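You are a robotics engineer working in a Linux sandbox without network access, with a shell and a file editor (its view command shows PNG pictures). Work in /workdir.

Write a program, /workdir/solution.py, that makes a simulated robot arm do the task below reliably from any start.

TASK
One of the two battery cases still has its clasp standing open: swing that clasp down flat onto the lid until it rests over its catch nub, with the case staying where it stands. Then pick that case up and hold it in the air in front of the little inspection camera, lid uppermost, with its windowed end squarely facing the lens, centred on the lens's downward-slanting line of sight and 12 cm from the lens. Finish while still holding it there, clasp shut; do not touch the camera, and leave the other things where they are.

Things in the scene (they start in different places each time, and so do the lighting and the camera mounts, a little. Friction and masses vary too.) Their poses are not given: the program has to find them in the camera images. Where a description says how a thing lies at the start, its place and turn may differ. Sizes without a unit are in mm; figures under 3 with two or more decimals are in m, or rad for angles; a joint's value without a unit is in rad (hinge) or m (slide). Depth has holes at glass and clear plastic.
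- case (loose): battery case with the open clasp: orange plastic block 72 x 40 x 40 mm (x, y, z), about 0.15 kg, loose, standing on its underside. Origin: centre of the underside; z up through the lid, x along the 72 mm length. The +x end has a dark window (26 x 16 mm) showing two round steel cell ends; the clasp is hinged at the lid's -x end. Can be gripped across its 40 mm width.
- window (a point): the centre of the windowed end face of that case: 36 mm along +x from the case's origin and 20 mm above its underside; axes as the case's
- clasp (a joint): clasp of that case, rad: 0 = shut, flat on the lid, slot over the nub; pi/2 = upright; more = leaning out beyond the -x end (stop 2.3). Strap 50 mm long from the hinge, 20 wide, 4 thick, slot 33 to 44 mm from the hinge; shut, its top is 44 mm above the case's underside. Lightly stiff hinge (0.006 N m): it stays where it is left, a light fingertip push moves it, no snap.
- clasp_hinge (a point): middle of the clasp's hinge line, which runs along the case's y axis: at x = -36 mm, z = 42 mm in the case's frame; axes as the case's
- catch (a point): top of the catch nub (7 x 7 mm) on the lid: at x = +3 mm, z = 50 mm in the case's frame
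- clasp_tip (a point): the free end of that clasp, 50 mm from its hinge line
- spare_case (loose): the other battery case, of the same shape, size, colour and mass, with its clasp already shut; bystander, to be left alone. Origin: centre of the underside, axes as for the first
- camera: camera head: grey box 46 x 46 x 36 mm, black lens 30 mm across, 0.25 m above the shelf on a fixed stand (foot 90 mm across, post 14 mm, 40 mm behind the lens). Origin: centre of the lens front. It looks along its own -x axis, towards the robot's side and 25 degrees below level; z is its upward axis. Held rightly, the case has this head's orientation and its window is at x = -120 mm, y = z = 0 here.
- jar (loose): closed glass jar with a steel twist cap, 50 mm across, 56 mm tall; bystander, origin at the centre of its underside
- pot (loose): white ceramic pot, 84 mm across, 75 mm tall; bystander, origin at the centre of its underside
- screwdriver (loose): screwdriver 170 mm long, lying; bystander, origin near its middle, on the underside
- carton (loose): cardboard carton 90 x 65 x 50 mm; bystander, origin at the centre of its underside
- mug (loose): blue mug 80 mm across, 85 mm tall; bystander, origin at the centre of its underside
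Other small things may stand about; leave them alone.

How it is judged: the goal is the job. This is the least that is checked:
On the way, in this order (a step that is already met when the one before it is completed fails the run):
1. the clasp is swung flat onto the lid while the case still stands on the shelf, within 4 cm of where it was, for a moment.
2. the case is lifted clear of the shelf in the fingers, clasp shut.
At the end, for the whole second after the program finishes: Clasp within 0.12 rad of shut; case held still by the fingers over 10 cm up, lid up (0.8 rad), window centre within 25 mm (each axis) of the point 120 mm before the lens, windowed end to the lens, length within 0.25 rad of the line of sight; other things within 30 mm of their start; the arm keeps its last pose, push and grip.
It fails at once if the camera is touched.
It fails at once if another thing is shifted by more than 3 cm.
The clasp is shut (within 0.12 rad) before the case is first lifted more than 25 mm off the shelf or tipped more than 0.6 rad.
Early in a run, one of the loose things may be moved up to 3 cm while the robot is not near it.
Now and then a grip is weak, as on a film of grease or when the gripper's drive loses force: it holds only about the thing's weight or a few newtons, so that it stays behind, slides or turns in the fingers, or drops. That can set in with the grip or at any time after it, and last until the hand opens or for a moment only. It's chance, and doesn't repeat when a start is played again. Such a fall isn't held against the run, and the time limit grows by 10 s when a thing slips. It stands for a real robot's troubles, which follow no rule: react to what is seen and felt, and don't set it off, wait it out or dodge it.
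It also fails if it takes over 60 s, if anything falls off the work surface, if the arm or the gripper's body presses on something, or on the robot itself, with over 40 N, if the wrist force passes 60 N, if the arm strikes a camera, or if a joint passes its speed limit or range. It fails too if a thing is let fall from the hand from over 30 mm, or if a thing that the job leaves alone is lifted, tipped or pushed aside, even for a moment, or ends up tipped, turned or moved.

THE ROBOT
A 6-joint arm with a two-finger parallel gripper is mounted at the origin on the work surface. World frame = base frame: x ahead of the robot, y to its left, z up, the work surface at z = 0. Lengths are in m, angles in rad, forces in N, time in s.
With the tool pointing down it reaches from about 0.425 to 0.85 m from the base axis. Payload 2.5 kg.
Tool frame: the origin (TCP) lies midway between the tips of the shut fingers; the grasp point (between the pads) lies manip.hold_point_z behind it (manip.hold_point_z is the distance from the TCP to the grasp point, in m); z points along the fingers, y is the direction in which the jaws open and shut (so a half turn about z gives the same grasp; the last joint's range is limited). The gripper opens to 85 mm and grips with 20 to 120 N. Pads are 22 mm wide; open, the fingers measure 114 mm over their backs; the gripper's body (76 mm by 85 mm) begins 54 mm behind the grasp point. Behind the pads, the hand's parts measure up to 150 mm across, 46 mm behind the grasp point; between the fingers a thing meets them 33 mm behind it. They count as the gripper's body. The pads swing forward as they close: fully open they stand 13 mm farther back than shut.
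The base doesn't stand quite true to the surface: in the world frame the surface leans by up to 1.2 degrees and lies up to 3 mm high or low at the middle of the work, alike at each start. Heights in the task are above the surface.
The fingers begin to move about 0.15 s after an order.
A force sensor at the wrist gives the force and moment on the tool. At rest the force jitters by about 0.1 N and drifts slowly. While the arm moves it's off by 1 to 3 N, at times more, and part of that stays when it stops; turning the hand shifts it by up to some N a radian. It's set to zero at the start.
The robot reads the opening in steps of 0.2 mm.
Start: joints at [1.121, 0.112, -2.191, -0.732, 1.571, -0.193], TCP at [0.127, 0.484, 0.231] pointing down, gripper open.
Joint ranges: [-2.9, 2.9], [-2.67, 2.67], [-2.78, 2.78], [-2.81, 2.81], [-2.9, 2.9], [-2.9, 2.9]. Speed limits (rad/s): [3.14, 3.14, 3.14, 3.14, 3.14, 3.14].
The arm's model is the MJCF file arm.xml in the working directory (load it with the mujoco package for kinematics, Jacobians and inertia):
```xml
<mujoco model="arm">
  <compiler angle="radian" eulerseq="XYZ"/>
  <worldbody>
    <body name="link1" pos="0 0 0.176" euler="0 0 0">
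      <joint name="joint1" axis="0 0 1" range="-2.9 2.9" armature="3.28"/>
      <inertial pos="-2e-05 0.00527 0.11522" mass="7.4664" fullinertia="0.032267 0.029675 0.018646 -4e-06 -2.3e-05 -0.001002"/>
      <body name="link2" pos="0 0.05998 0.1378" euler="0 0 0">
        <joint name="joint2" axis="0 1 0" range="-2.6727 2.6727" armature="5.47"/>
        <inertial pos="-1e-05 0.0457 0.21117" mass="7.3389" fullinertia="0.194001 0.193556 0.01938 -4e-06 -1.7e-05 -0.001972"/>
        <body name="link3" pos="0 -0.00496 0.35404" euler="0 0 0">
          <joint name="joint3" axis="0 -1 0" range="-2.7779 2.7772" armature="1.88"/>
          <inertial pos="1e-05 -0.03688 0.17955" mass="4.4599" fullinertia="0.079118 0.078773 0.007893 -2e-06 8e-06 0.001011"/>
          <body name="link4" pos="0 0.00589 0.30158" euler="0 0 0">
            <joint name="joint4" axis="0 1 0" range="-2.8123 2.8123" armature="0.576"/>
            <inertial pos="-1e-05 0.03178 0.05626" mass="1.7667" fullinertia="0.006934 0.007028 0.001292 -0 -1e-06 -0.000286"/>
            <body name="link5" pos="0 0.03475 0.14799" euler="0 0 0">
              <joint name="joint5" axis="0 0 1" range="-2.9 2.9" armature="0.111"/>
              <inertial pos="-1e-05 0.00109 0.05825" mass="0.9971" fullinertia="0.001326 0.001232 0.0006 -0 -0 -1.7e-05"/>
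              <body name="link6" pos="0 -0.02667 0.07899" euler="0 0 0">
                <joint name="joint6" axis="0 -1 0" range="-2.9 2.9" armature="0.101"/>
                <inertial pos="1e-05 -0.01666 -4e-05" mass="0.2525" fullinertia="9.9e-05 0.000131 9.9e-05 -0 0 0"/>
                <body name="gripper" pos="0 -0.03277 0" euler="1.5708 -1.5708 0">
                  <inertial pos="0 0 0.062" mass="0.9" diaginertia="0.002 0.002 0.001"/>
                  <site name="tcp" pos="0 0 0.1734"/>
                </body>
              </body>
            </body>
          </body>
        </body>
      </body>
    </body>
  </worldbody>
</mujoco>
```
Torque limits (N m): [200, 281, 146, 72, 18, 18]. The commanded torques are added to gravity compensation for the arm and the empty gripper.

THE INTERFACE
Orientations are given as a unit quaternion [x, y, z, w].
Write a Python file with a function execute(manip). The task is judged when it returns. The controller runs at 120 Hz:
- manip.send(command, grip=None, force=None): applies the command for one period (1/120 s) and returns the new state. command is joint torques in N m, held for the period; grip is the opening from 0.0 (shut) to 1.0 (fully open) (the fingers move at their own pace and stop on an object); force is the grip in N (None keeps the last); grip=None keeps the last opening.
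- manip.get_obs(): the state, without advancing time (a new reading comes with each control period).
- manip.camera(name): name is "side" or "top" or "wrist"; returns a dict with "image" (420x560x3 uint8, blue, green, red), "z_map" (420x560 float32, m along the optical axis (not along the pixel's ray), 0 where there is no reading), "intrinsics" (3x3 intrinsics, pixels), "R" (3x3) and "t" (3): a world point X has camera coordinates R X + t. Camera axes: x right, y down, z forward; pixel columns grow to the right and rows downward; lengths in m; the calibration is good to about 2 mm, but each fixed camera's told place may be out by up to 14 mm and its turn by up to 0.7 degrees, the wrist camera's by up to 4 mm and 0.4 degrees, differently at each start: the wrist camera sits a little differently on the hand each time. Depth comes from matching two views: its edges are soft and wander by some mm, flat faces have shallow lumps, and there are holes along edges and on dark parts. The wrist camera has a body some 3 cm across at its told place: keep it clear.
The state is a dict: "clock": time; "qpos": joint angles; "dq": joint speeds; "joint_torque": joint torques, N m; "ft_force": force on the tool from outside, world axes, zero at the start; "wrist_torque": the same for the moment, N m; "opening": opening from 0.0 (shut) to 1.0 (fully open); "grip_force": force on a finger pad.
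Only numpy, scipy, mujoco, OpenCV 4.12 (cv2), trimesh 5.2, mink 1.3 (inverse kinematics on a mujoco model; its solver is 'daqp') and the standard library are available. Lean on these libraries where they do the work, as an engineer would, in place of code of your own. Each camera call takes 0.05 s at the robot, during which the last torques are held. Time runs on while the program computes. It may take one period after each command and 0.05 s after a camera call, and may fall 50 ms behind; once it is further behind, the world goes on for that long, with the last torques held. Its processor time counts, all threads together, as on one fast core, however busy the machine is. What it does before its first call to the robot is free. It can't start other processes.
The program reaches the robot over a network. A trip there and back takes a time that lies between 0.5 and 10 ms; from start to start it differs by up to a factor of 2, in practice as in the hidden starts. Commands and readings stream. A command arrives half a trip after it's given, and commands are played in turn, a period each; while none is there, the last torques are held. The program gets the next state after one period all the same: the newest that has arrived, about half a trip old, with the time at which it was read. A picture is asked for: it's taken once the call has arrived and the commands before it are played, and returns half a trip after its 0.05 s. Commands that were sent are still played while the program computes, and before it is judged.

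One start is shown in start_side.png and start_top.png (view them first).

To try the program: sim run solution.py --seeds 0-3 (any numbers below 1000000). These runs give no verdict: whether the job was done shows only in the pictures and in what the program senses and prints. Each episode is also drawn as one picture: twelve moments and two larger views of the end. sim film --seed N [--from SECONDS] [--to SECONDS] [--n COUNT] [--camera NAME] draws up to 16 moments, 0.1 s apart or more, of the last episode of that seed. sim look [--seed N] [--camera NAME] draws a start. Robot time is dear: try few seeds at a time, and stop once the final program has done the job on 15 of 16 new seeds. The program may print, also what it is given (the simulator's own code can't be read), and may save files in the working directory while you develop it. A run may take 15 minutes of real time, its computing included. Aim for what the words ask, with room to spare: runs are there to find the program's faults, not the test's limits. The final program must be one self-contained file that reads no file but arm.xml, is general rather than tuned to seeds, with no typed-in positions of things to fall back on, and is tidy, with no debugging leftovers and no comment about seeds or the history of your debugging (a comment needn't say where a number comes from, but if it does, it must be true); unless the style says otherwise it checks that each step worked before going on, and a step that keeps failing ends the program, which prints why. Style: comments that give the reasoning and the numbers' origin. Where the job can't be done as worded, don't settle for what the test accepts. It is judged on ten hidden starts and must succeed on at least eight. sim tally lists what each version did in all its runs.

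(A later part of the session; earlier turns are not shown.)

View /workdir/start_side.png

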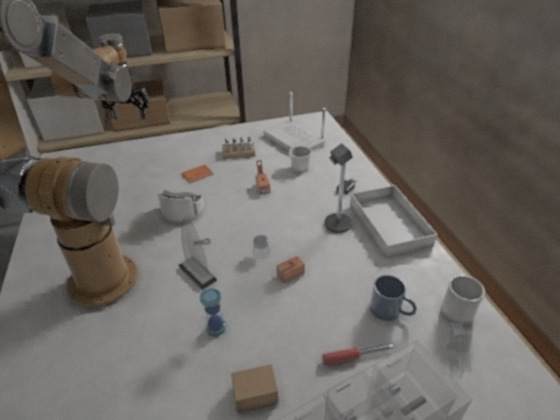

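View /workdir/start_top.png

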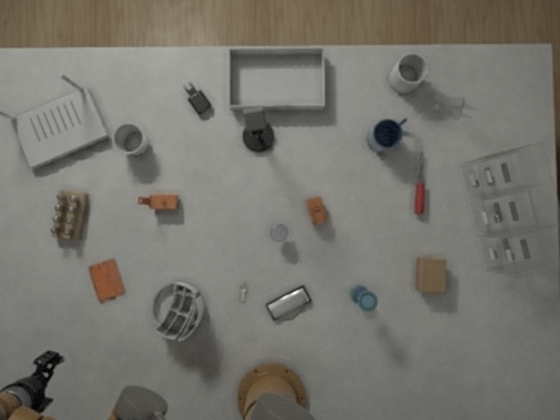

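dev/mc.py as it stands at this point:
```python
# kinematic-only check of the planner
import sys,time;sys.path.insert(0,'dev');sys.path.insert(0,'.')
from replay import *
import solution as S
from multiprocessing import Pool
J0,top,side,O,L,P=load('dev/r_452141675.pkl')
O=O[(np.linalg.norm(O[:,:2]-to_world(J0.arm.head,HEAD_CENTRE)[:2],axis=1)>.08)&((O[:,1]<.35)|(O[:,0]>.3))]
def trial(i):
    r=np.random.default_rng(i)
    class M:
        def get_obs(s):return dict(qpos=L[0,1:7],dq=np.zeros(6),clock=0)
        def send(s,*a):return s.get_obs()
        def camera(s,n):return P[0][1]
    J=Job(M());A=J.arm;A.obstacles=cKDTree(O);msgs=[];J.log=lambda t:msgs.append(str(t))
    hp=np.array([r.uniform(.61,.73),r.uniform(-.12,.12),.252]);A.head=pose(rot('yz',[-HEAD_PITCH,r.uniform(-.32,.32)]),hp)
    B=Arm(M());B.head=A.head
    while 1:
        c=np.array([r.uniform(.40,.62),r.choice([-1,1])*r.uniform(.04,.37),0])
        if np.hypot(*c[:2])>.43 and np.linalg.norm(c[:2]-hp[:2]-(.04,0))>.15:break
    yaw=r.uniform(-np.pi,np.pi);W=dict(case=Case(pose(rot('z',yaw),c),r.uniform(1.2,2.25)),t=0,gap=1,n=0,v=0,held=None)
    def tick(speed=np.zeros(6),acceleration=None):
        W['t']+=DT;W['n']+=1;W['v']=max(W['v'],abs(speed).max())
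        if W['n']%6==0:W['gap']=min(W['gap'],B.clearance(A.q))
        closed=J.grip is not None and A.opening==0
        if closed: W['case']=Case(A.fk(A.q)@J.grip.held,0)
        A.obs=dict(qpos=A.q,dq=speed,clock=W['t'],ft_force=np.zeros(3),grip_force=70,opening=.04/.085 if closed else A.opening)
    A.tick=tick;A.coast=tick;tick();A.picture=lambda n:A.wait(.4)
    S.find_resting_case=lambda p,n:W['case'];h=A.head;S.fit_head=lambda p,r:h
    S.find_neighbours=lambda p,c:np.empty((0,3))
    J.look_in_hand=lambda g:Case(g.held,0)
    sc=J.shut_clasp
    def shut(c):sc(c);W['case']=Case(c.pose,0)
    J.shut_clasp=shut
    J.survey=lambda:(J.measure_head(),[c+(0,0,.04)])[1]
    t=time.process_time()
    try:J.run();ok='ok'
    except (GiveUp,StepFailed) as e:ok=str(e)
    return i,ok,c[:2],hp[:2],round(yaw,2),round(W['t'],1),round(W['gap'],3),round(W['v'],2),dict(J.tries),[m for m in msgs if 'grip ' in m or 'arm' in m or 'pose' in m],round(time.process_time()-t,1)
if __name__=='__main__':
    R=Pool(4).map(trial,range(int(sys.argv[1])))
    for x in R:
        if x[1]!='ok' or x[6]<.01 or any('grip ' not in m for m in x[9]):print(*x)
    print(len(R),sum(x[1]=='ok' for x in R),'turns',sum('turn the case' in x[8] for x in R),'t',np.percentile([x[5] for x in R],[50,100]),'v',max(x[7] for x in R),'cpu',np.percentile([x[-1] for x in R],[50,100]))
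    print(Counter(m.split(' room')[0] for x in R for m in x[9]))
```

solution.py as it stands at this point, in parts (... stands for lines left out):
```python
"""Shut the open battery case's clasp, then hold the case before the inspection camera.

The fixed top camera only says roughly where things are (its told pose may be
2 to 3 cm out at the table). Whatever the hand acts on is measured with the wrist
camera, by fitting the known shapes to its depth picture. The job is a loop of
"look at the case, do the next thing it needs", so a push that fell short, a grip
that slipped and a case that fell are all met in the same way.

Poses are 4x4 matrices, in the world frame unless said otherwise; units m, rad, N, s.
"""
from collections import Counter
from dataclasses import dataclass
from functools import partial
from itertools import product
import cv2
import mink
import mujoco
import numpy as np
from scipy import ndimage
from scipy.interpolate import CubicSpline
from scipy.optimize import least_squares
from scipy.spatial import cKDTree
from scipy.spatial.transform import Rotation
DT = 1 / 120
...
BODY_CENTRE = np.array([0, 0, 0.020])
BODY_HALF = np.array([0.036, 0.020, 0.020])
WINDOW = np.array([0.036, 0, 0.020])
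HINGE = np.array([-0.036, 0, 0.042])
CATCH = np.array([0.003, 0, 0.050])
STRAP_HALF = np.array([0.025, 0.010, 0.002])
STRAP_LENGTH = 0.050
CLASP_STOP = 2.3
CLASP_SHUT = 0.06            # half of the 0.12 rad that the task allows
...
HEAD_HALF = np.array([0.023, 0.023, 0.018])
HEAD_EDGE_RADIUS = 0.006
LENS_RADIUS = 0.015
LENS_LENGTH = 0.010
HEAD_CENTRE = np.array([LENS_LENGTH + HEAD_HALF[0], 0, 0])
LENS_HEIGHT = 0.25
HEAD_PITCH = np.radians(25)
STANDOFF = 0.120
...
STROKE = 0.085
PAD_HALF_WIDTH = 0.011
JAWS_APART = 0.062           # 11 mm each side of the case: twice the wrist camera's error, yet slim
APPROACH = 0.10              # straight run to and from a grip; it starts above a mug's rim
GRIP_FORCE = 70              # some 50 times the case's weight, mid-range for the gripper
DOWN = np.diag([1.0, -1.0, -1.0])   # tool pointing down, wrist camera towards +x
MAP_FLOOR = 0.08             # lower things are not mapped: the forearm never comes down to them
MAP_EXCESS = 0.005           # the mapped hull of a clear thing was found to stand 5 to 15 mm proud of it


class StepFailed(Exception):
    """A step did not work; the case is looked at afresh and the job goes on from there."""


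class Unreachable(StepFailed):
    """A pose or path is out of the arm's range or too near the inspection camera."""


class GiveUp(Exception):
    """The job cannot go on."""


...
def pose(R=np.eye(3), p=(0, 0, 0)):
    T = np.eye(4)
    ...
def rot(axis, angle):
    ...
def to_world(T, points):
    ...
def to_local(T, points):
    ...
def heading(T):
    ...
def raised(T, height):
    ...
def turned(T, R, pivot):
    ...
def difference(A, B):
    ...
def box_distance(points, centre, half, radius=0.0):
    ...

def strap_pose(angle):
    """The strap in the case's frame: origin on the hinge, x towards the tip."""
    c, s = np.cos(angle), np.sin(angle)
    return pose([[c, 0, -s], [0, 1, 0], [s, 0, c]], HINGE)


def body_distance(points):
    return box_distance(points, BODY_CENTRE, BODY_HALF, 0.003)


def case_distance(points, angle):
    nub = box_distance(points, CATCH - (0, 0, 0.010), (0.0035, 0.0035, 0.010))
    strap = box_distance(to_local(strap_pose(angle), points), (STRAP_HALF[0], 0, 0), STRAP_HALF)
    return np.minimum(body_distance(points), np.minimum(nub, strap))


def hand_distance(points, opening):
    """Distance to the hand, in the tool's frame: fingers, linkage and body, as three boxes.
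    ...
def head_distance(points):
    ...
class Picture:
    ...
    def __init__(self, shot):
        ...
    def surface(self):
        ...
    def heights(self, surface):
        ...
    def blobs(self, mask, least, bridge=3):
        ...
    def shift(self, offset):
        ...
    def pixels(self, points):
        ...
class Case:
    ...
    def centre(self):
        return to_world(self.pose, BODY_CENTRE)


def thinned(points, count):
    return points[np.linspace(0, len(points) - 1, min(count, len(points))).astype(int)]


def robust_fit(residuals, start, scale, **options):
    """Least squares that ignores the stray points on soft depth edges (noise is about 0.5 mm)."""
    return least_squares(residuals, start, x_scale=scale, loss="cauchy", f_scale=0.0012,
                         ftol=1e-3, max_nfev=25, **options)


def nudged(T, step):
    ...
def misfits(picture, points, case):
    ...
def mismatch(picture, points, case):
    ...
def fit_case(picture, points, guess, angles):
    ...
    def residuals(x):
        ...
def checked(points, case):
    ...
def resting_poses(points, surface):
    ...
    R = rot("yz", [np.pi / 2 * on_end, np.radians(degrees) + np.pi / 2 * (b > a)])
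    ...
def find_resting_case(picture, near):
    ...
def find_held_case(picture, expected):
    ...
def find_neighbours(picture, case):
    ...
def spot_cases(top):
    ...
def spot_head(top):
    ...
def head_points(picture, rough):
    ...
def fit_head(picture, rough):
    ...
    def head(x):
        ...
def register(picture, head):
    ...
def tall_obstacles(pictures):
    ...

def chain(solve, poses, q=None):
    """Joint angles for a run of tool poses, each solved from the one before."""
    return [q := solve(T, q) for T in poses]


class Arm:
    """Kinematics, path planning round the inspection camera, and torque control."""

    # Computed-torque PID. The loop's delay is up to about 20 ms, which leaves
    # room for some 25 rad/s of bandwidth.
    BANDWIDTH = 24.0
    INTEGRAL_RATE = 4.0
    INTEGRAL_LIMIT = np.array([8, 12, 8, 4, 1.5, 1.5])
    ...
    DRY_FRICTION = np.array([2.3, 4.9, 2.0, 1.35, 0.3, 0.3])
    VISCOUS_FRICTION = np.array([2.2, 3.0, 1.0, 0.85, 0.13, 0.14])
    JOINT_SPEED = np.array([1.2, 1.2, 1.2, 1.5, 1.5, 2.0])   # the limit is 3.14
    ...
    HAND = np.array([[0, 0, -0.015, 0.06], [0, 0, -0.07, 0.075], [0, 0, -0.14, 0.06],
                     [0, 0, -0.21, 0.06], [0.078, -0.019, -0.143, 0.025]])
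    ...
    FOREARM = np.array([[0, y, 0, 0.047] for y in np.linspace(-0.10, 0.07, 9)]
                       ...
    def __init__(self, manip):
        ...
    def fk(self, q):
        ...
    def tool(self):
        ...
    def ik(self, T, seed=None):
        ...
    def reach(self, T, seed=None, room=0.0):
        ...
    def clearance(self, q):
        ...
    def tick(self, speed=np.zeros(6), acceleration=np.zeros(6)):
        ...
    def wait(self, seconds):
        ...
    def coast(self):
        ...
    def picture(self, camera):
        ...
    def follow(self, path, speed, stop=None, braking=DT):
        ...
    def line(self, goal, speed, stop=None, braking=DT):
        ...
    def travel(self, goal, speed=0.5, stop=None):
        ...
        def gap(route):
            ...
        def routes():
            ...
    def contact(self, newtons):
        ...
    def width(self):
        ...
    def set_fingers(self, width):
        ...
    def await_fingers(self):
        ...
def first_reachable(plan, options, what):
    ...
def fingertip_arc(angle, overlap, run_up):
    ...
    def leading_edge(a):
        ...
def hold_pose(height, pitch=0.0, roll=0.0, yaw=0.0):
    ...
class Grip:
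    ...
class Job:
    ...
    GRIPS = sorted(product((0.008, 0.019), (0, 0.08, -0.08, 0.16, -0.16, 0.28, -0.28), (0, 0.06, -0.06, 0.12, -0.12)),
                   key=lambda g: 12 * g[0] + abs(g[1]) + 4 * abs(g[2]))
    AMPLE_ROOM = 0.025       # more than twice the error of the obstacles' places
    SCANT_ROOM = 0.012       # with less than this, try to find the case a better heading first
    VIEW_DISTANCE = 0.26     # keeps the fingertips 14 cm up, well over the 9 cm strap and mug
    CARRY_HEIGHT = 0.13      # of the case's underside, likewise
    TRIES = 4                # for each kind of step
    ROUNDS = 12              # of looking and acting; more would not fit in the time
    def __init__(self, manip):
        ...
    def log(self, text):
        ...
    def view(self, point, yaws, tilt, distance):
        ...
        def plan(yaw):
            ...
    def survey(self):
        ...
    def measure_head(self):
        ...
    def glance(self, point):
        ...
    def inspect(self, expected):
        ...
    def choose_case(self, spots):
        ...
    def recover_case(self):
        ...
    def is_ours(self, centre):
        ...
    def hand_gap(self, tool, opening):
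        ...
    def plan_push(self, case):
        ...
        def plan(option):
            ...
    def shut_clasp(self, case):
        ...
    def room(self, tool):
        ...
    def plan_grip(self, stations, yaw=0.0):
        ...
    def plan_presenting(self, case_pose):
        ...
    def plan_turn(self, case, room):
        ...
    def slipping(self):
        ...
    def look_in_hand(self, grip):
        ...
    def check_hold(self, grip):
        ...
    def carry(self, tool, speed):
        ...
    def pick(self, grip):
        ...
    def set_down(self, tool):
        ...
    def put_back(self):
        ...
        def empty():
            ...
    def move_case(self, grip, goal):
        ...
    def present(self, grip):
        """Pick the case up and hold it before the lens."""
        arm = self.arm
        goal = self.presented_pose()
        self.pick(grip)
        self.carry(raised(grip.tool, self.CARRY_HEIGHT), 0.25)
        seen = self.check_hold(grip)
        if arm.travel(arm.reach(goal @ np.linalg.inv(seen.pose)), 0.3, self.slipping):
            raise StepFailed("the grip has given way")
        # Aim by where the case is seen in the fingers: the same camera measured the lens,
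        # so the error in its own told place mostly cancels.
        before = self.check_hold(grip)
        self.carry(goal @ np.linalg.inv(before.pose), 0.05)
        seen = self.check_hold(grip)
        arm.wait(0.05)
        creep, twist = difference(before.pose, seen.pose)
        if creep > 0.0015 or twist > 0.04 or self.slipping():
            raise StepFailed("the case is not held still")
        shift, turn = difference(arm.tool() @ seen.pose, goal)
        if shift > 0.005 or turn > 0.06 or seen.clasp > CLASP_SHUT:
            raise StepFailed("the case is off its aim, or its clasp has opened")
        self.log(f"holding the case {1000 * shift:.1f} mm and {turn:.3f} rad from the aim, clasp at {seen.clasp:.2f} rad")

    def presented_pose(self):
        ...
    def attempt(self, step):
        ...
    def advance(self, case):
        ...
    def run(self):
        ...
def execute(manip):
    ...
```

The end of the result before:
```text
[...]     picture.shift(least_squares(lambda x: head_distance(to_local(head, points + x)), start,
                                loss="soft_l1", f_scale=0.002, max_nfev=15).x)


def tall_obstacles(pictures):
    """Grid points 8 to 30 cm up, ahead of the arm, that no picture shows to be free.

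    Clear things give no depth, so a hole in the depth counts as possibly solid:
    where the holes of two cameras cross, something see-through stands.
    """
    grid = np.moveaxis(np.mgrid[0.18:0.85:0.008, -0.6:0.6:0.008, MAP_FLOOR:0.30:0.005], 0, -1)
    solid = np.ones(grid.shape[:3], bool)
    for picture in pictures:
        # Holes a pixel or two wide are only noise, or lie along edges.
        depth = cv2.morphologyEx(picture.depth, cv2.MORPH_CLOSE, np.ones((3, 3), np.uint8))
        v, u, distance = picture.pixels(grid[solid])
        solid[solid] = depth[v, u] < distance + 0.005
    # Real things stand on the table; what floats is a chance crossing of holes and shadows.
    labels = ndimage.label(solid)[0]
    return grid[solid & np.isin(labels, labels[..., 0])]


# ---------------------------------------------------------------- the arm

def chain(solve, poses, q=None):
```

```bash
cd /workdir; python - <<'E'
s=open('solution.py').read()
def rep(a,b):
    global s
    assert s.count(a)==1,(s.count(a),a)
    s=s.replace(a,b)
rep("scale, **options):","scale):")
rep('''f_scale=0.0012,
                         ftol=1e-3, max_nfev=25, **options)''','''f_scale=0.0012, ftol=1e-3, max_nfev=25)''')
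rep('''def body_distance(points):
    return box_distance(points, BODY_CENTRE, BODY_HALF, 0.003)


def case_distance(points, angle):
''','''def case_distance(points, angle):
    body = box_distance(points, BODY_CENTRE, BODY_HALF, radius=0.003)
''')
rep("np.minimum(body_distance(points),","np.minimum(body,")
rep('''mm and {turn:.3f} rad from the aim, clasp at {seen.clasp:.2f} rad")''','''mm and {turn:.3f} rad from the aim, "
                 f"clasp at {seen.clasp:.2f} rad")''')
rep("that slipped and a case that fell are all met in the same way.","that slipped and a case that fell are all met in the same way. A case that lands\non its side, end or lid is recognised but not righted: the program says so and stops.")
rep("or too near the inspection camera.\"\"\"","or too near something.\"\"\"")
rep("Kinematics, path planning round the inspection camera, and torque control.","Kinematics, collision checks, path planning and torque control.")
open('solution.py','w').write(s)
E
sim run solution.py --seeds 100-103; sim run solution.py --seeds 104-107
```

```text
seed 100: ran (21.59 s, 0.78 s of it while the program computed)
  peaks (forces smoothed over 0.04 s; joint_speed as a share of its limit): {'wrist_N': 13.33, 'joint_speed': 0.64}
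  printed:
      2.6 s  lens at [0.647 0.145 0.251]
      6.9 s  case at [0.536 0.313 0.022], lid up 1.00, clasp at 1.82 rad
      6.9 s  shut the clasp
     12.0 s  clasp pressed down
     13.1 s  case at [0.536 0.313 0.022], lid up 1.00, clasp at -0.00 rad
     13.1 s  present the case
     20.3 s  holding the case 0.3 mm and 0.004 rad from the aim, clasp at 0.00 rad
seed 101: ran (20.73 s, 0.57 s of it while the program computed)
  peaks (forces smoothed over 0.04 s; joint_speed as a share of its limit): {'wrist_N': 19.8, 'joint_speed': 0.64}
  printed:
      2.8 s  lens at [ 0.654 -0.133  0.253]
      6.2 s  case at [ 0.437 -0.173  0.021], lid up 1.00, clasp at 1.34 rad
      6.2 s  shut the clasp
     11.0 s  clasp pressed down
     12.0 s  case at [ 0.437 -0.174  0.021], lid up 1.00, clasp at -0.00 rad
     12.0 s  present the case
     19.4 s  holding the case 0.5 mm and 0.004 rad from the aim, clasp at 0.00 rad
seed 102: ran (22.15 s, 0.57 s of it while the program computed)
  peaks (forces smoothed over 0.04 s; joint_speed as a share of its limit): {'wrist_N': 5.07, 'joint_speed': 0.64}
  printed:
      2.7 s  lens at [ 0.589 -0.036  0.251]
      7.6 s  case at [ 0.54  -0.308  0.019], lid up 1.00, clasp at 1.79 rad
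      7.6 s  shut the clasp
     12.2 s  clasp pressed down
     13.3 s  case at [ 0.54  -0.308  0.019], lid up 1.00, clasp at -0.00 rad
     13.3 s  present the case
     20.8 s  holding the case 0.7 mm and 0.007 rad from the aim, clasp at -0.00 rad
seed 103: ran (24.42 s, 1.08 s of it while the program computed)
  peaks (forces smoothed over 0.04 s; joint_speed as a share of its limit): {'wrist_N': 7.18, 'joint_speed': 0.64}
  printed:
      2.8 s  lens at [ 0.586 -0.157  0.25 ]
      7.3 s  case at [0.538 0.154 0.021], lid up 1.00, clasp at 2.17 rad
      7.3 s  shut the clasp
     12.9 s  clasp pressed down
     14.0 s  case at [0.538 0.154 0.021], lid up 1.00, clasp at 0.01 rad
     14.0 s  present the case
     23.1 s  holding the case 0.4 mm and 0.010 rad from the aim, clasp at -0.00 rad
seed 100 drawn, picture: /workdir/pics/film_21_100.png
seed 101 drawn, picture: /workdir/pics/film_21_101.png
seed 102 drawn, picture: /workdir/pics/film_21_102.png
seed 103 drawn, picture: /workdir/pics/film_21_103.png
4 run
seed 104: ran (21.6 s, 0.63 s of it while the program computed)
  peaks (forces smoothed over 0.04 s; joint_speed as a share of its limit): {'wrist_N': 6.09, 'joint_speed': 0.64}
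  printed:
      2.6 s  lens at [0.653 0.033 0.252]
      6.7 s  case at [0.541 0.191 0.022], lid up 1.00, clasp at 2.04 rad
      6.7 s  shut the clasp
     12.2 s  clasp pressed down
     13.2 s  case at [0.541 0.191 0.022], lid up 1.00, clasp at -0.00 rad
     13.2 s  present the case
     20.3 s  holding the case 0.2 mm and 0.004 rad from the aim, clasp at -0.00 rad
seed 105: ran (28.97 s, 0.81 s of it while the program computed)
  peaks (forces smoothed over 0.04 s; joint_speed as a share of its limit): {'wrist_N': 7.11, 'joint_speed': 0.4}
  printed:
      2.6 s  lens at [0.699 0.115 0.256]
      5.6 s  case at [ 0.52  -0.277  0.023], lid up 1.00, clasp at 1.54 rad
      5.6 s  shut the clasp
     10.6 s  clasp pressed down
     11.7 s  case at [ 0.52  -0.277  0.023], lid up 1.00, clasp at 0.00 rad
     11.7 s  present the case
     14.9 s  the grip has given way
     20.0 s  case at [ 0.522 -0.279  0.023], lid up 1.00, clasp at -0.00 rad
     20.0 s  present the case
     27.7 s  holding the case 0.5 mm and 0.006 rad from the aim, clasp at 0.00 rad
seed 106: ran (20.56 s, 0.47 s of it while the program computed)
  peaks (forces smoothed over 0.04 s; joint_speed as a share of its limit): {'wrist_N': 7.22, 'joint_speed': 0.64}
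  printed:
      2.9 s  lens at [ 0.723 -0.108  0.256]
      6.0 s  case at [0.56  0.19  0.023], lid up 1.00, clasp at 1.44 rad
      6.0 s  shut the clasp
     10.8 s  clasp pressed down
     11.8 s  case at [0.56  0.19  0.023], lid up 1.00, clasp at 0.00 rad
     11.8 s  present the case
     19.2 s  holding the case 0.2 mm and 0.007 rad from the aim, clasp at -0.00 rad
seed 107: ran (20.22 s, 0.59 s of it while the program computed)
  peaks (forces smoothed over 0.04 s; joint_speed as a share of its limit): {'wrist_N': 25.53, 'joint_speed': 0.64}
  printed:
      2.7 s  lens at [ 0.702 -0.011  0.254]
      5.9 s  case at [ 0.406 -0.245  0.018], lid up 1.00, clasp at 1.40 rad
      5.9 s  shut the clasp
     10.6 s  clasp pressed down
     11.7 s  case at [ 0.406 -0.245  0.018], lid up 1.00, clasp at 0.00 rad
     11.7 s  present the case
     18.9 s  holding the case 0.4 mm and 0.011 rad from the aim, clasp at 0.00 rad
seed 104 drawn, picture: /workdir/pics/film_25_104.png
seed 105 drawn, picture: /workdir/pics/film_25_105.png
seed 106 drawn, picture: /workdir/pics/film_25_106.png
seed 107 drawn, picture: /workdir/pics/film_25_107.png
4 run
```

View /workdir/pics/film_25_107.png

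View /workdir/pics/film_21_103.png

```bash
cd /workdir; python - <<'E'
m=open('dev/mc.py').read()
m=m.replace("hp=np.array([r.uniform(.61,.73),r.uniform(-.12,.12),.252]);A.head=pose(rot('yz',[-HEAD_PITCH,r.uniform(-.32,.32)]),hp)","az=r.uniform(-.28,.28);hp=np.r_[r.uniform(.58,.74)*np.array([np.cos(az),np.sin(az)]),.252];A.head=pose(rot('yz',[-HEAD_PITCH,az+r.uniform(-.3,.3)]),hp)").replace(">.15:break",">.17:break")
open('dev/mc.py','w').write(m)
E
OMP_NUM_THREADS=1 python dev/mc.py 500 | cut -c1-200
```

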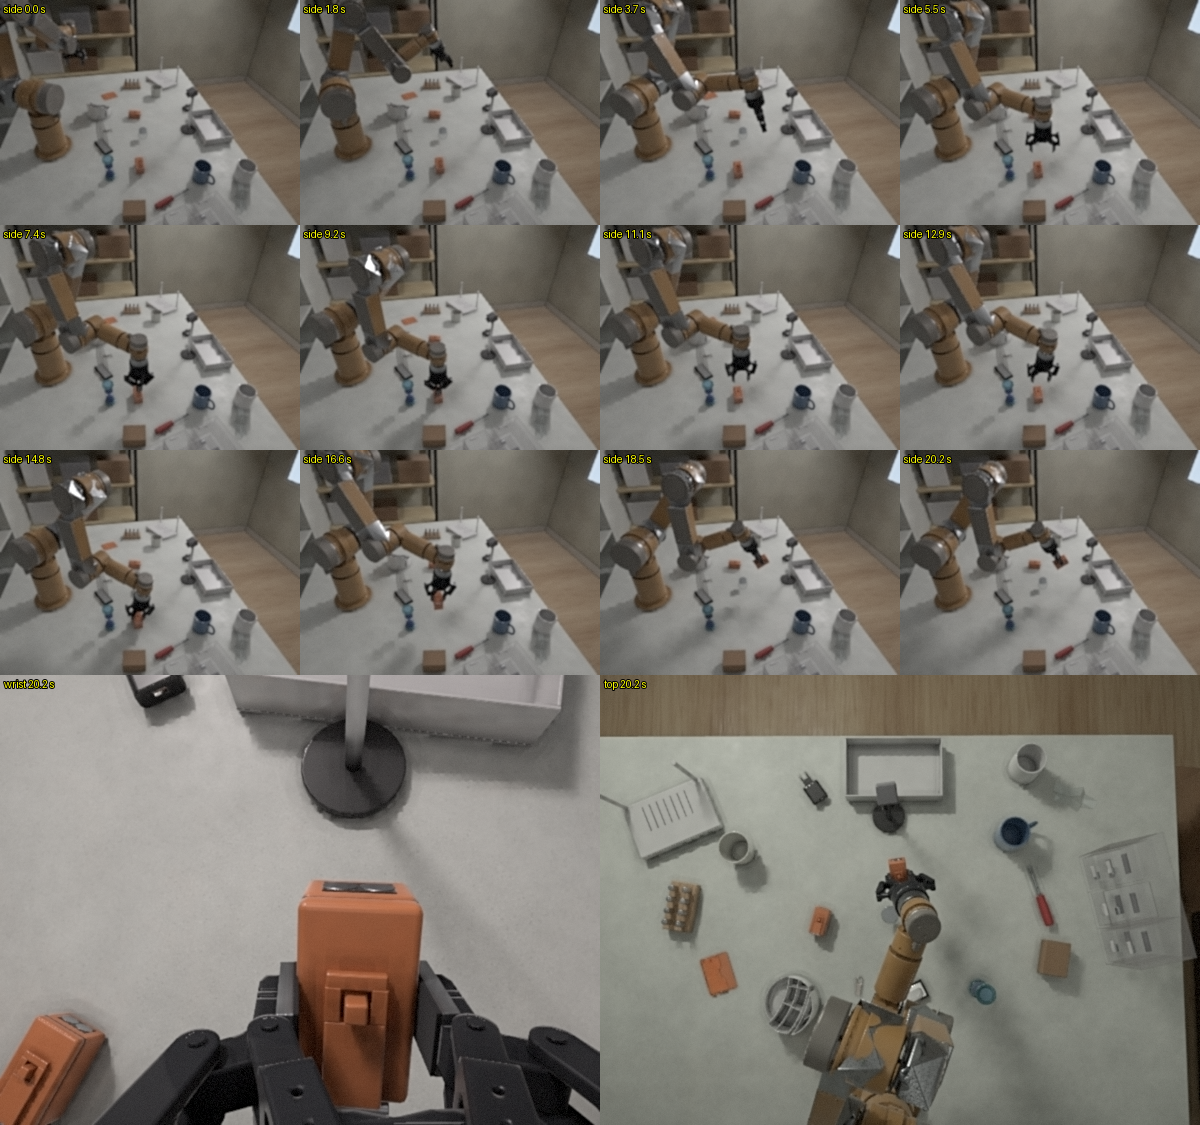

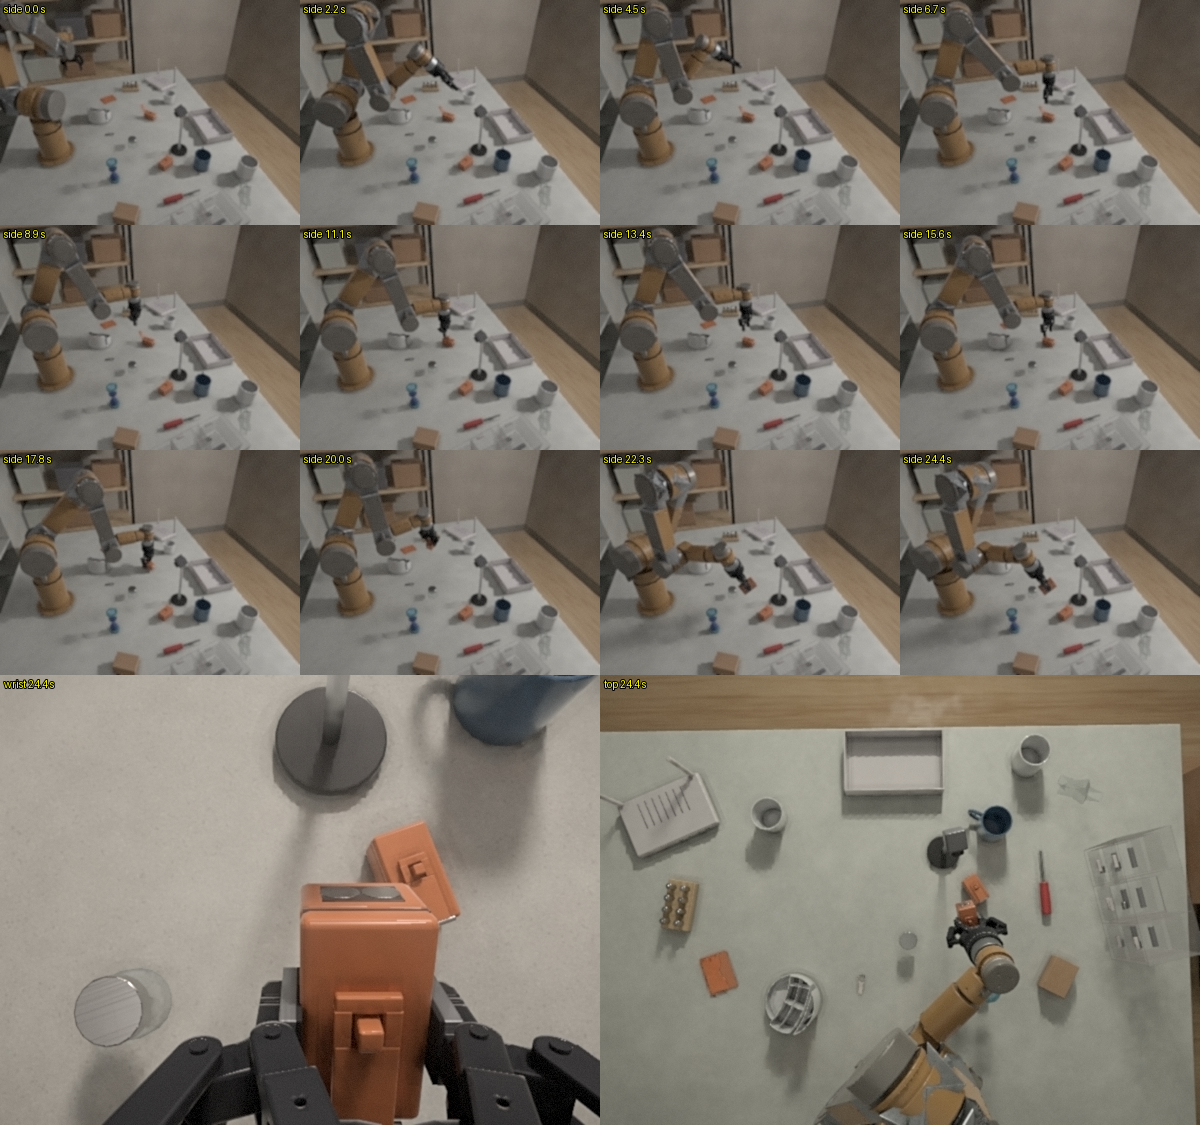

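```text
25 ok [ 0.618 -0.3  ] [ 0.57 -0.11] -2.38 20.3 0.019 2.0 {'shut the clasp': 1, 'present the case': 1} ['the arm cannot reach to take a picture'] 0.6
56 ok [ 0.559 -0.118] [0.578 0.074] 0.67 18.9 0.03 1.5 {'shut the clasp': 1, 'present the case': 1} ['the arm cannot reach to take a picture'] 0.3
60 ok [0.618 0.222] [ 0.582 -0.057] 2.94 21.0 0.031 2.0 {'shut the clasp': 1, 'present the case': 1} ['the arm cannot reach to take a picture'] 0.4
72 ok [ 0.425 -0.142] [0.571 0.109] 0.46 17.2 0.018 1.06 {'shut the clasp': 1, 'present the case': 1} ['the arm cannot reach to take a picture'] 0.3
80 ok [ 0.531 -0.114] [0.578 0.077] 0.87 19.3 0.025 2.0 {'shut the clasp': 1, 'present the case': 1} ['the arm cannot reach to take a picture'] 0.7
156 ok [ 0.416 -0.289] [ 0.569 -0.117] 2.72 28.6 0.035 2.0 {'shut the clasp': 1, 'turn the case': 1, 'present the case': 1} ['the arm cannot reach to take a picture'] 1.4
163 ok [ 0.576 -0.206] [0.576 0.1  ] -0.82 17.6 0.023 2.0 {'shut the clasp': 1, 'present the case': 1} ['the arm cannot reach to take a picture'] 0.7
235 ok [ 0.422 -0.156] [ 0.591 -0.   ] 2.12 27.6 0.008 2.0 {'shut the clasp': 1, 'turn the case': 1, 'present the case': 1} [] 1.4
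240 ok [ 0.492 -0.062] [0.58  0.052] -1.64 18.7 0.018 2.0 {'shut the clasp': 1, 'present the case': 1} ['the arm cannot reach to take a picture'] 0.7
263 ok [ 0.489 -0.178] [ 0.596 -0.055] 2.57 31.7 0.009 2.0 {'shut the clasp': 1, 'turn the case': 1, 'present the case': 1} [] 1.8
284 ok [0.603 0.235] [0.581 0.042] 0.99 19.8 0.021 2.0 {'shut the clasp': 1, 'present the case': 1} ['the arm cannot reach to take a picture'] 0.6
331 4 tries to present the case have failed [ 0.468 -0.188] [ 0.633 -0.057] 1.89 58.9 0.037 2.0 {'shut the clasp': 1, 'present the case': 5} ['there is no clear way for the arm', 'there is no clear wa
380 ok [0.515 0.063] [ 0.577 -0.092] 0.83 18.1 0.026 2.0 {'shut the clasp': 1, 'present the case': 1} ['the arm cannot reach to take a picture'] 0.4
445 ok [0.505 0.251] [0.584 0.008] 2.84 19.9 0.028 2.0 {'shut the clasp': 1, 'present the case': 1} ['the arm cannot reach to take a picture'] 0.5
452 ok [ 0.52  -0.111] [0.566 0.149] -1.68 17.8 0.025 2.0 {'shut the clasp': 1, 'present the case': 1} ['the arm cannot reach to take a picture'] 0.5
471 ok [0.551 0.315] [ 0.581 -0.033] 1.0 19.0 0.026 2.0 {'shut the clasp': 1, 'present the case': 1} ['the arm cannot reach to take a picture'] 0.4
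473 4 tries to present the case have failed [0.458 0.097] [0.639 0.098] -2.28 59.4 0.032 2.0 {'shut the clasp': 1, 'present the case': 5} ['there is no clear way for the arm', 'there is no clear way f
488 ok [0.575 0.341] [ 0.561 -0.157] -2.31 21.6 0.027 2.0 {'shut the clasp': 1, 'present the case': 1} ['the arm cannot reach to take a picture'] 0.4
500 498 turns 48 t [19.2 59.4] v 2.0 cpu [0.4 2.6]
Counter({'the arm cannot reach to take a picture': 14, 'there is no clear way for the arm': 8})
```

```bash
cd /workdir; sim run solution.py --seeds 108-111; sim run solution.py --seeds 112-115
```

```text
seed 108: ran (21.49 s, 0.67 s of it while the program computed)
  peaks (forces smoothed over 0.04 s; joint_speed as a share of its limit): {'wrist_N': 11.93, 'joint_speed': 0.64}
  printed:
      2.7 s  lens at [ 0.622 -0.022  0.249]
      6.9 s  case at [ 0.484 -0.285  0.019], lid up 1.00, clasp at 1.42 rad
      6.9 s  shut the clasp
     11.4 s  clasp pressed down
     12.5 s  case at [ 0.485 -0.284  0.019], lid up 1.00, clasp at 0.01 rad
     12.5 s  present the case
     20.2 s  holding the case 0.3 mm and 0.005 rad from the aim, clasp at 0.00 rad
seed 109: ran (20.57 s, 0.82 s of it while the program computed)
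  peaks (forces smoothed over 0.04 s; joint_speed as a share of its limit): {'wrist_N': 12.97, 'joint_speed': 0.64}
  printed:
      2.7 s  lens at [0.623 0.107 0.254]
      6.1 s  case at [0.36  0.228 0.019], lid up 1.00, clasp at 1.49 rad
      6.1 s  shut the clasp
     11.0 s  clasp pressed down
     12.0 s  case at [0.36  0.228 0.019], lid up 1.00, clasp at 0.00 rad
     12.0 s  present the case
     19.3 s  holding the case 0.3 mm and 0.008 rad from the aim, clasp at -0.00 rad
seed 110: ran (24.46 s, 0.72 s of it while the program computed)
  peaks (forces smoothed over 0.04 s; joint_speed as a share of its limit): {'wrist_N': 8.26, 'joint_speed': 0.64}
  printed:
      2.8 s  lens at [0.707 0.008 0.254]
      6.8 s  case at [0.414 0.269 0.021], lid up 1.00, clasp at 1.87 rad
      6.8 s  shut the clasp
     13.3 s  clasp pressed down
     15.4 s  case at [0.414 0.27  0.021], lid up 1.00, clasp at -0.00 rad
     15.4 s  present the case
     23.1 s  holding the case 0.4 mm and 0.004 rad from the aim, clasp at -0.00 rad
seed 111: ran (21.39 s, 0.72 s of it while the program computed)
  peaks (forces smoothed over 0.04 s; joint_speed as a share of its limit): {'wrist_N': 6.01, 'joint_speed': 0.64}
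  printed:
      2.8 s  lens at [ 0.633 -0.001  0.253]
      6.9 s  case at [0.495 0.177 0.021], lid up 1.00, clasp at 1.68 rad
      6.9 s  shut the clasp
     11.9 s  clasp pressed down
     12.9 s  case at [0.495 0.177 0.021], lid up 1.00, clasp at -0.00 rad
     12.9 s  present the case
     20.1 s  holding the case 0.3 mm and 0.002 rad from the aim, clasp at -0.00 rad
seed 108 drawn, picture: /workdir/pics/film_29_108.png
seed 109 drawn, picture: /workdir/pics/film_29_109.png
seed 110 drawn, picture: /workdir/pics/film_29_110.png
seed 111 drawn, picture: /workdir/pics/film_29_111.png
4 run
seed 112: ran (5.73 s, 0.38 s of it while the program computed)
  peaks (forces smoothed over 0.04 s; joint_speed as a share of its limit): {'wrist_N': 2.01, 'joint_speed': 0.48}
  printed:
      2.5 s  lens at [0.607 0.144 0.253]
      2.5 s  there is no clear way for the arm
    Giving up: no case with an open clasp was found
seed 113: ran (21.72 s, 0.56 s of it while the program computed)
  peaks (forces smoothed over 0.04 s; joint_speed as a share of its limit): {'wrist_N': 28.16, 'joint_speed': 0.64}
  printed:
      2.7 s  lens at [ 0.616 -0.092  0.255]
      7.1 s  case at [ 0.471 -0.16   0.02 ], lid up 1.00, clasp at 1.44 rad
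      7.1 s  shut the clasp
     11.8 s  clasp pressed down
     12.9 s  case at [ 0.471 -0.16   0.02 ], lid up 1.00, clasp at 0.00 rad
     12.9 s  present the case
     20.4 s  holding the case 0.4 mm and 0.005 rad from the aim, clasp at 0.00 rad
seed 114: ran (20.51 s, 0.6 s of it while the program computed)
  peaks (forces smoothed over 0.04 s; joint_speed as a share of its limit): {'wrist_N': 6.76, 'joint_speed': 0.39}
  printed:
      2.8 s  lens at [ 0.707 -0.09   0.252]
      5.8 s  case at [0.383 0.218 0.017], lid up 1.00, clasp at 1.45 rad
      5.8 s  shut the clasp
     10.5 s  clasp pressed down
     11.6 s  case at [0.382 0.218 0.017], lid up 1.00, clasp at 0.00 rad
     11.6 s  present the case
     19.2 s  holding the case 0.4 mm and 0.008 rad from the aim, clasp at 0.00 rad
seed 115: ran (20.39 s, 1.12 s of it while the program computed)
  peaks (forces smoothed over 0.04 s; joint_speed as a share of its limit): {'wrist_N': 12.79, 'joint_speed': 0.48}
  printed:
      2.7 s  lens at [0.709 0.019 0.253]
      5.6 s  case at [ 0.486 -0.295  0.017], lid up 1.00, clasp at 1.42 rad
      5.6 s  shut the clasp
     10.0 s  clasp pressed down
     11.1 s  case at [ 0.486 -0.295  0.017], lid up 1.00, clasp at -0.00 rad
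     11.1 s  present the case
     19.1 s  holding the case 0.4 mm and 0.002 rad from the aim, clasp at 0.00 rad
seed 112 drawn, picture: /workdir/pics/film_33_112.png
seed 113 drawn, picture: /workdir/pics/film_33_113.png
seed 114 drawn, picture: /workdir/pics/film_33_114.png
seed 115 drawn, picture: /workdir/pics/film_33_115.png
4 run
```

View /workdir/pics/film_33_112.png

```bash
cd /workdir; python -c "
import cv2,numpy as np,glob
F=[glob.glob(f'pics/film_*_{s}.png')[0] for s in range(100,116)]
I=[cv2.resize(cv2.imread(f)[675:],None,fx=.42,fy=.42,interpolation=cv2.INTER_AREA) for f in F]
for i,s in zip(I,range(100,116)):cv2.putText(i,str(s),(5,40),0,.7,(0,255,255),2)
cv2.imwrite('dev/a.png',np.vstack([np.hstack(I[i:i+4]) for i in range(0,16,4)]))"; sim tally
```

View /workdir/dev/a.png

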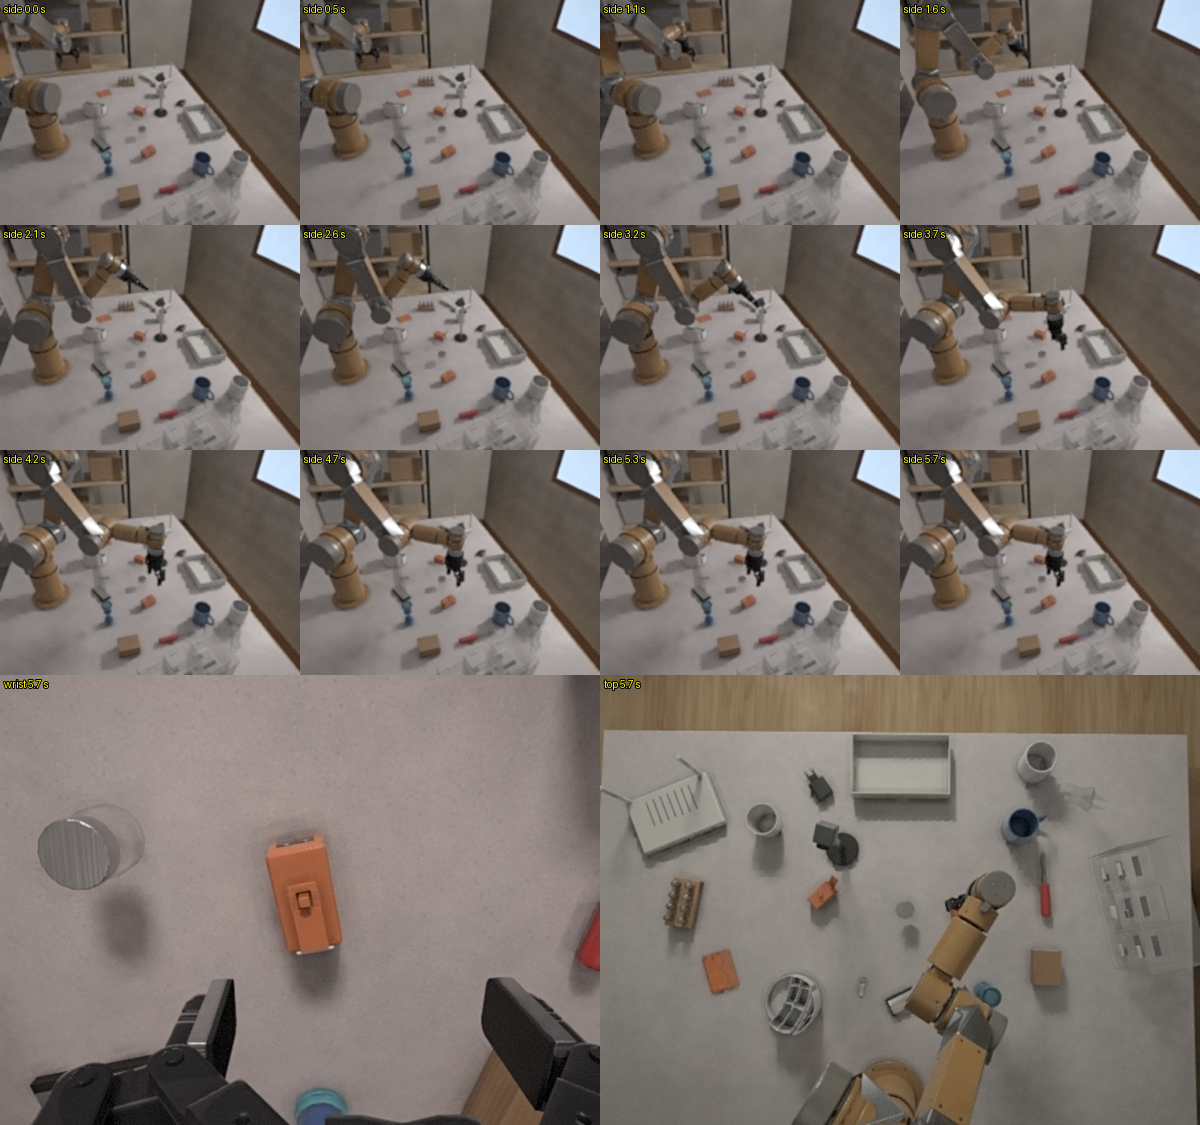

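```text
version 1, dev/grab.py: 2 runs, on seeds 0-1; peak wrist force 1 N, highest fall 0 mm, largest shift of a thing to be left alone 0 mm
version 2, dev/look.py: 1 runs, on seeds 0; peak wrist force 3 N, highest fall 0 mm, largest shift of a thing to be left alone 0 mm
version 3, dev/rec.py: 4 runs, on seeds 0-3; peak wrist force 6 N, highest fall 0 mm, largest shift of a thing to be left alone 0 mm
version 4, dev/rec.py: 4 runs, on seeds 0,4-6; peak wrist force 8 N, highest fall 0 mm, largest shift of a thing to be left alone 0 mm
version 5, dev/roll.py: 4 runs, on seeds 6-9; peak wrist force 18 N, highest fall 0 mm, largest shift of a thing to be left alone 0 mm
version 6, dev/rare.py: 2 runs, on seeds 10-11; peak wrist force 9 N, highest fall 0 mm, largest shift of a thing to be left alone 0 mm
version 7, solution.py as it stands: 16 runs, on seeds 100-115; peak wrist force 28 N, highest fall 0 mm, largest shift of a thing to be left alone 0 mm
```

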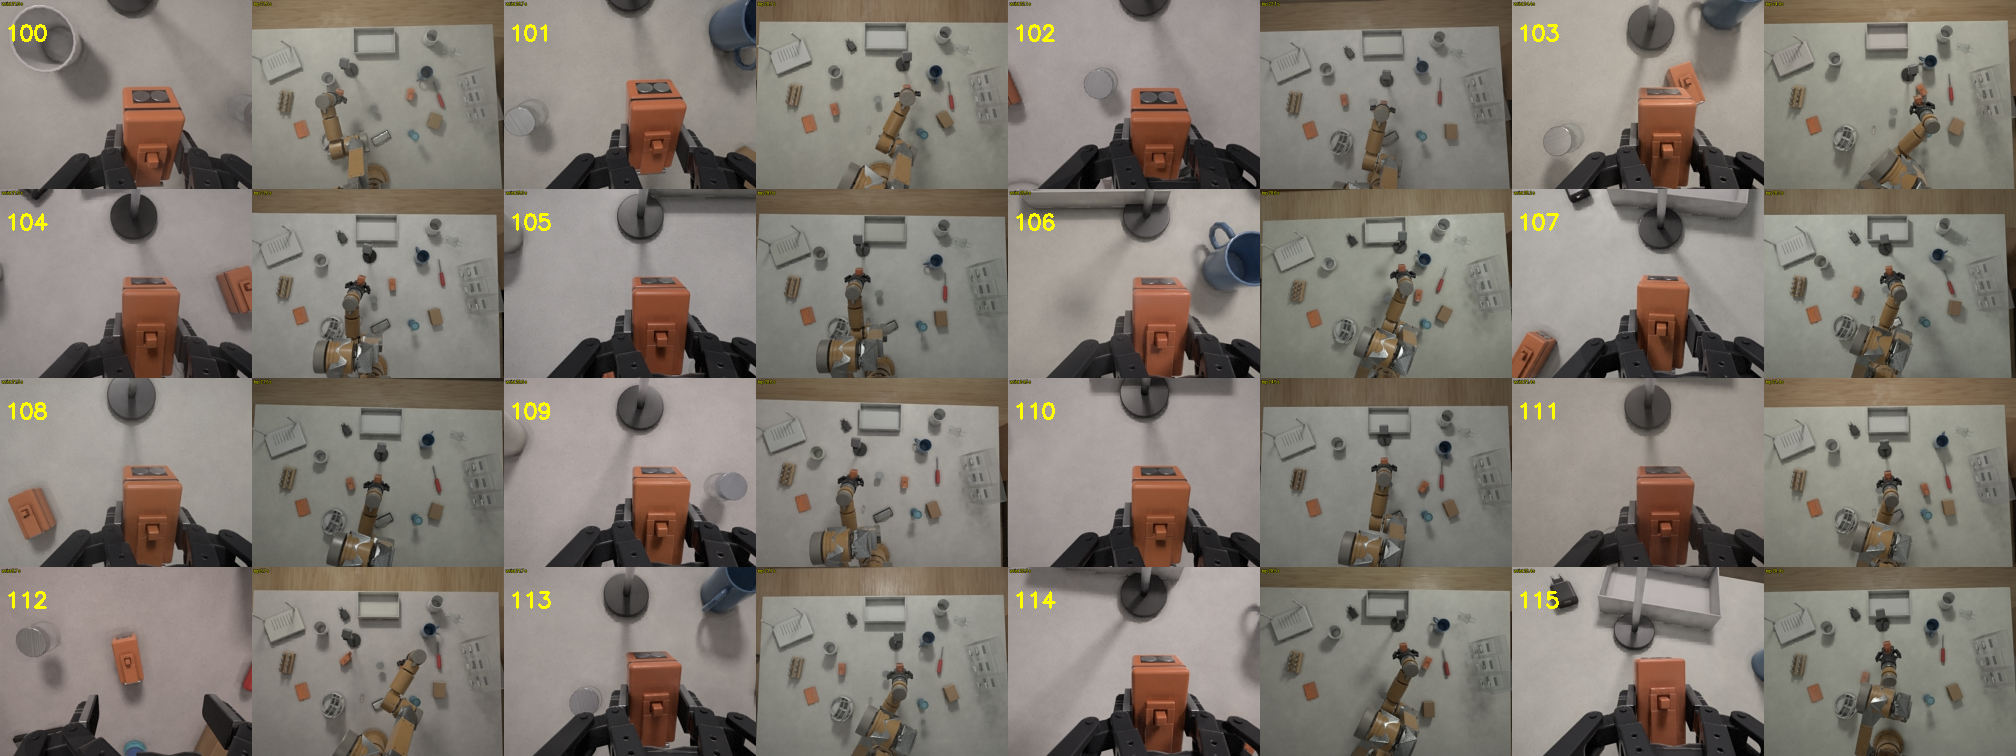

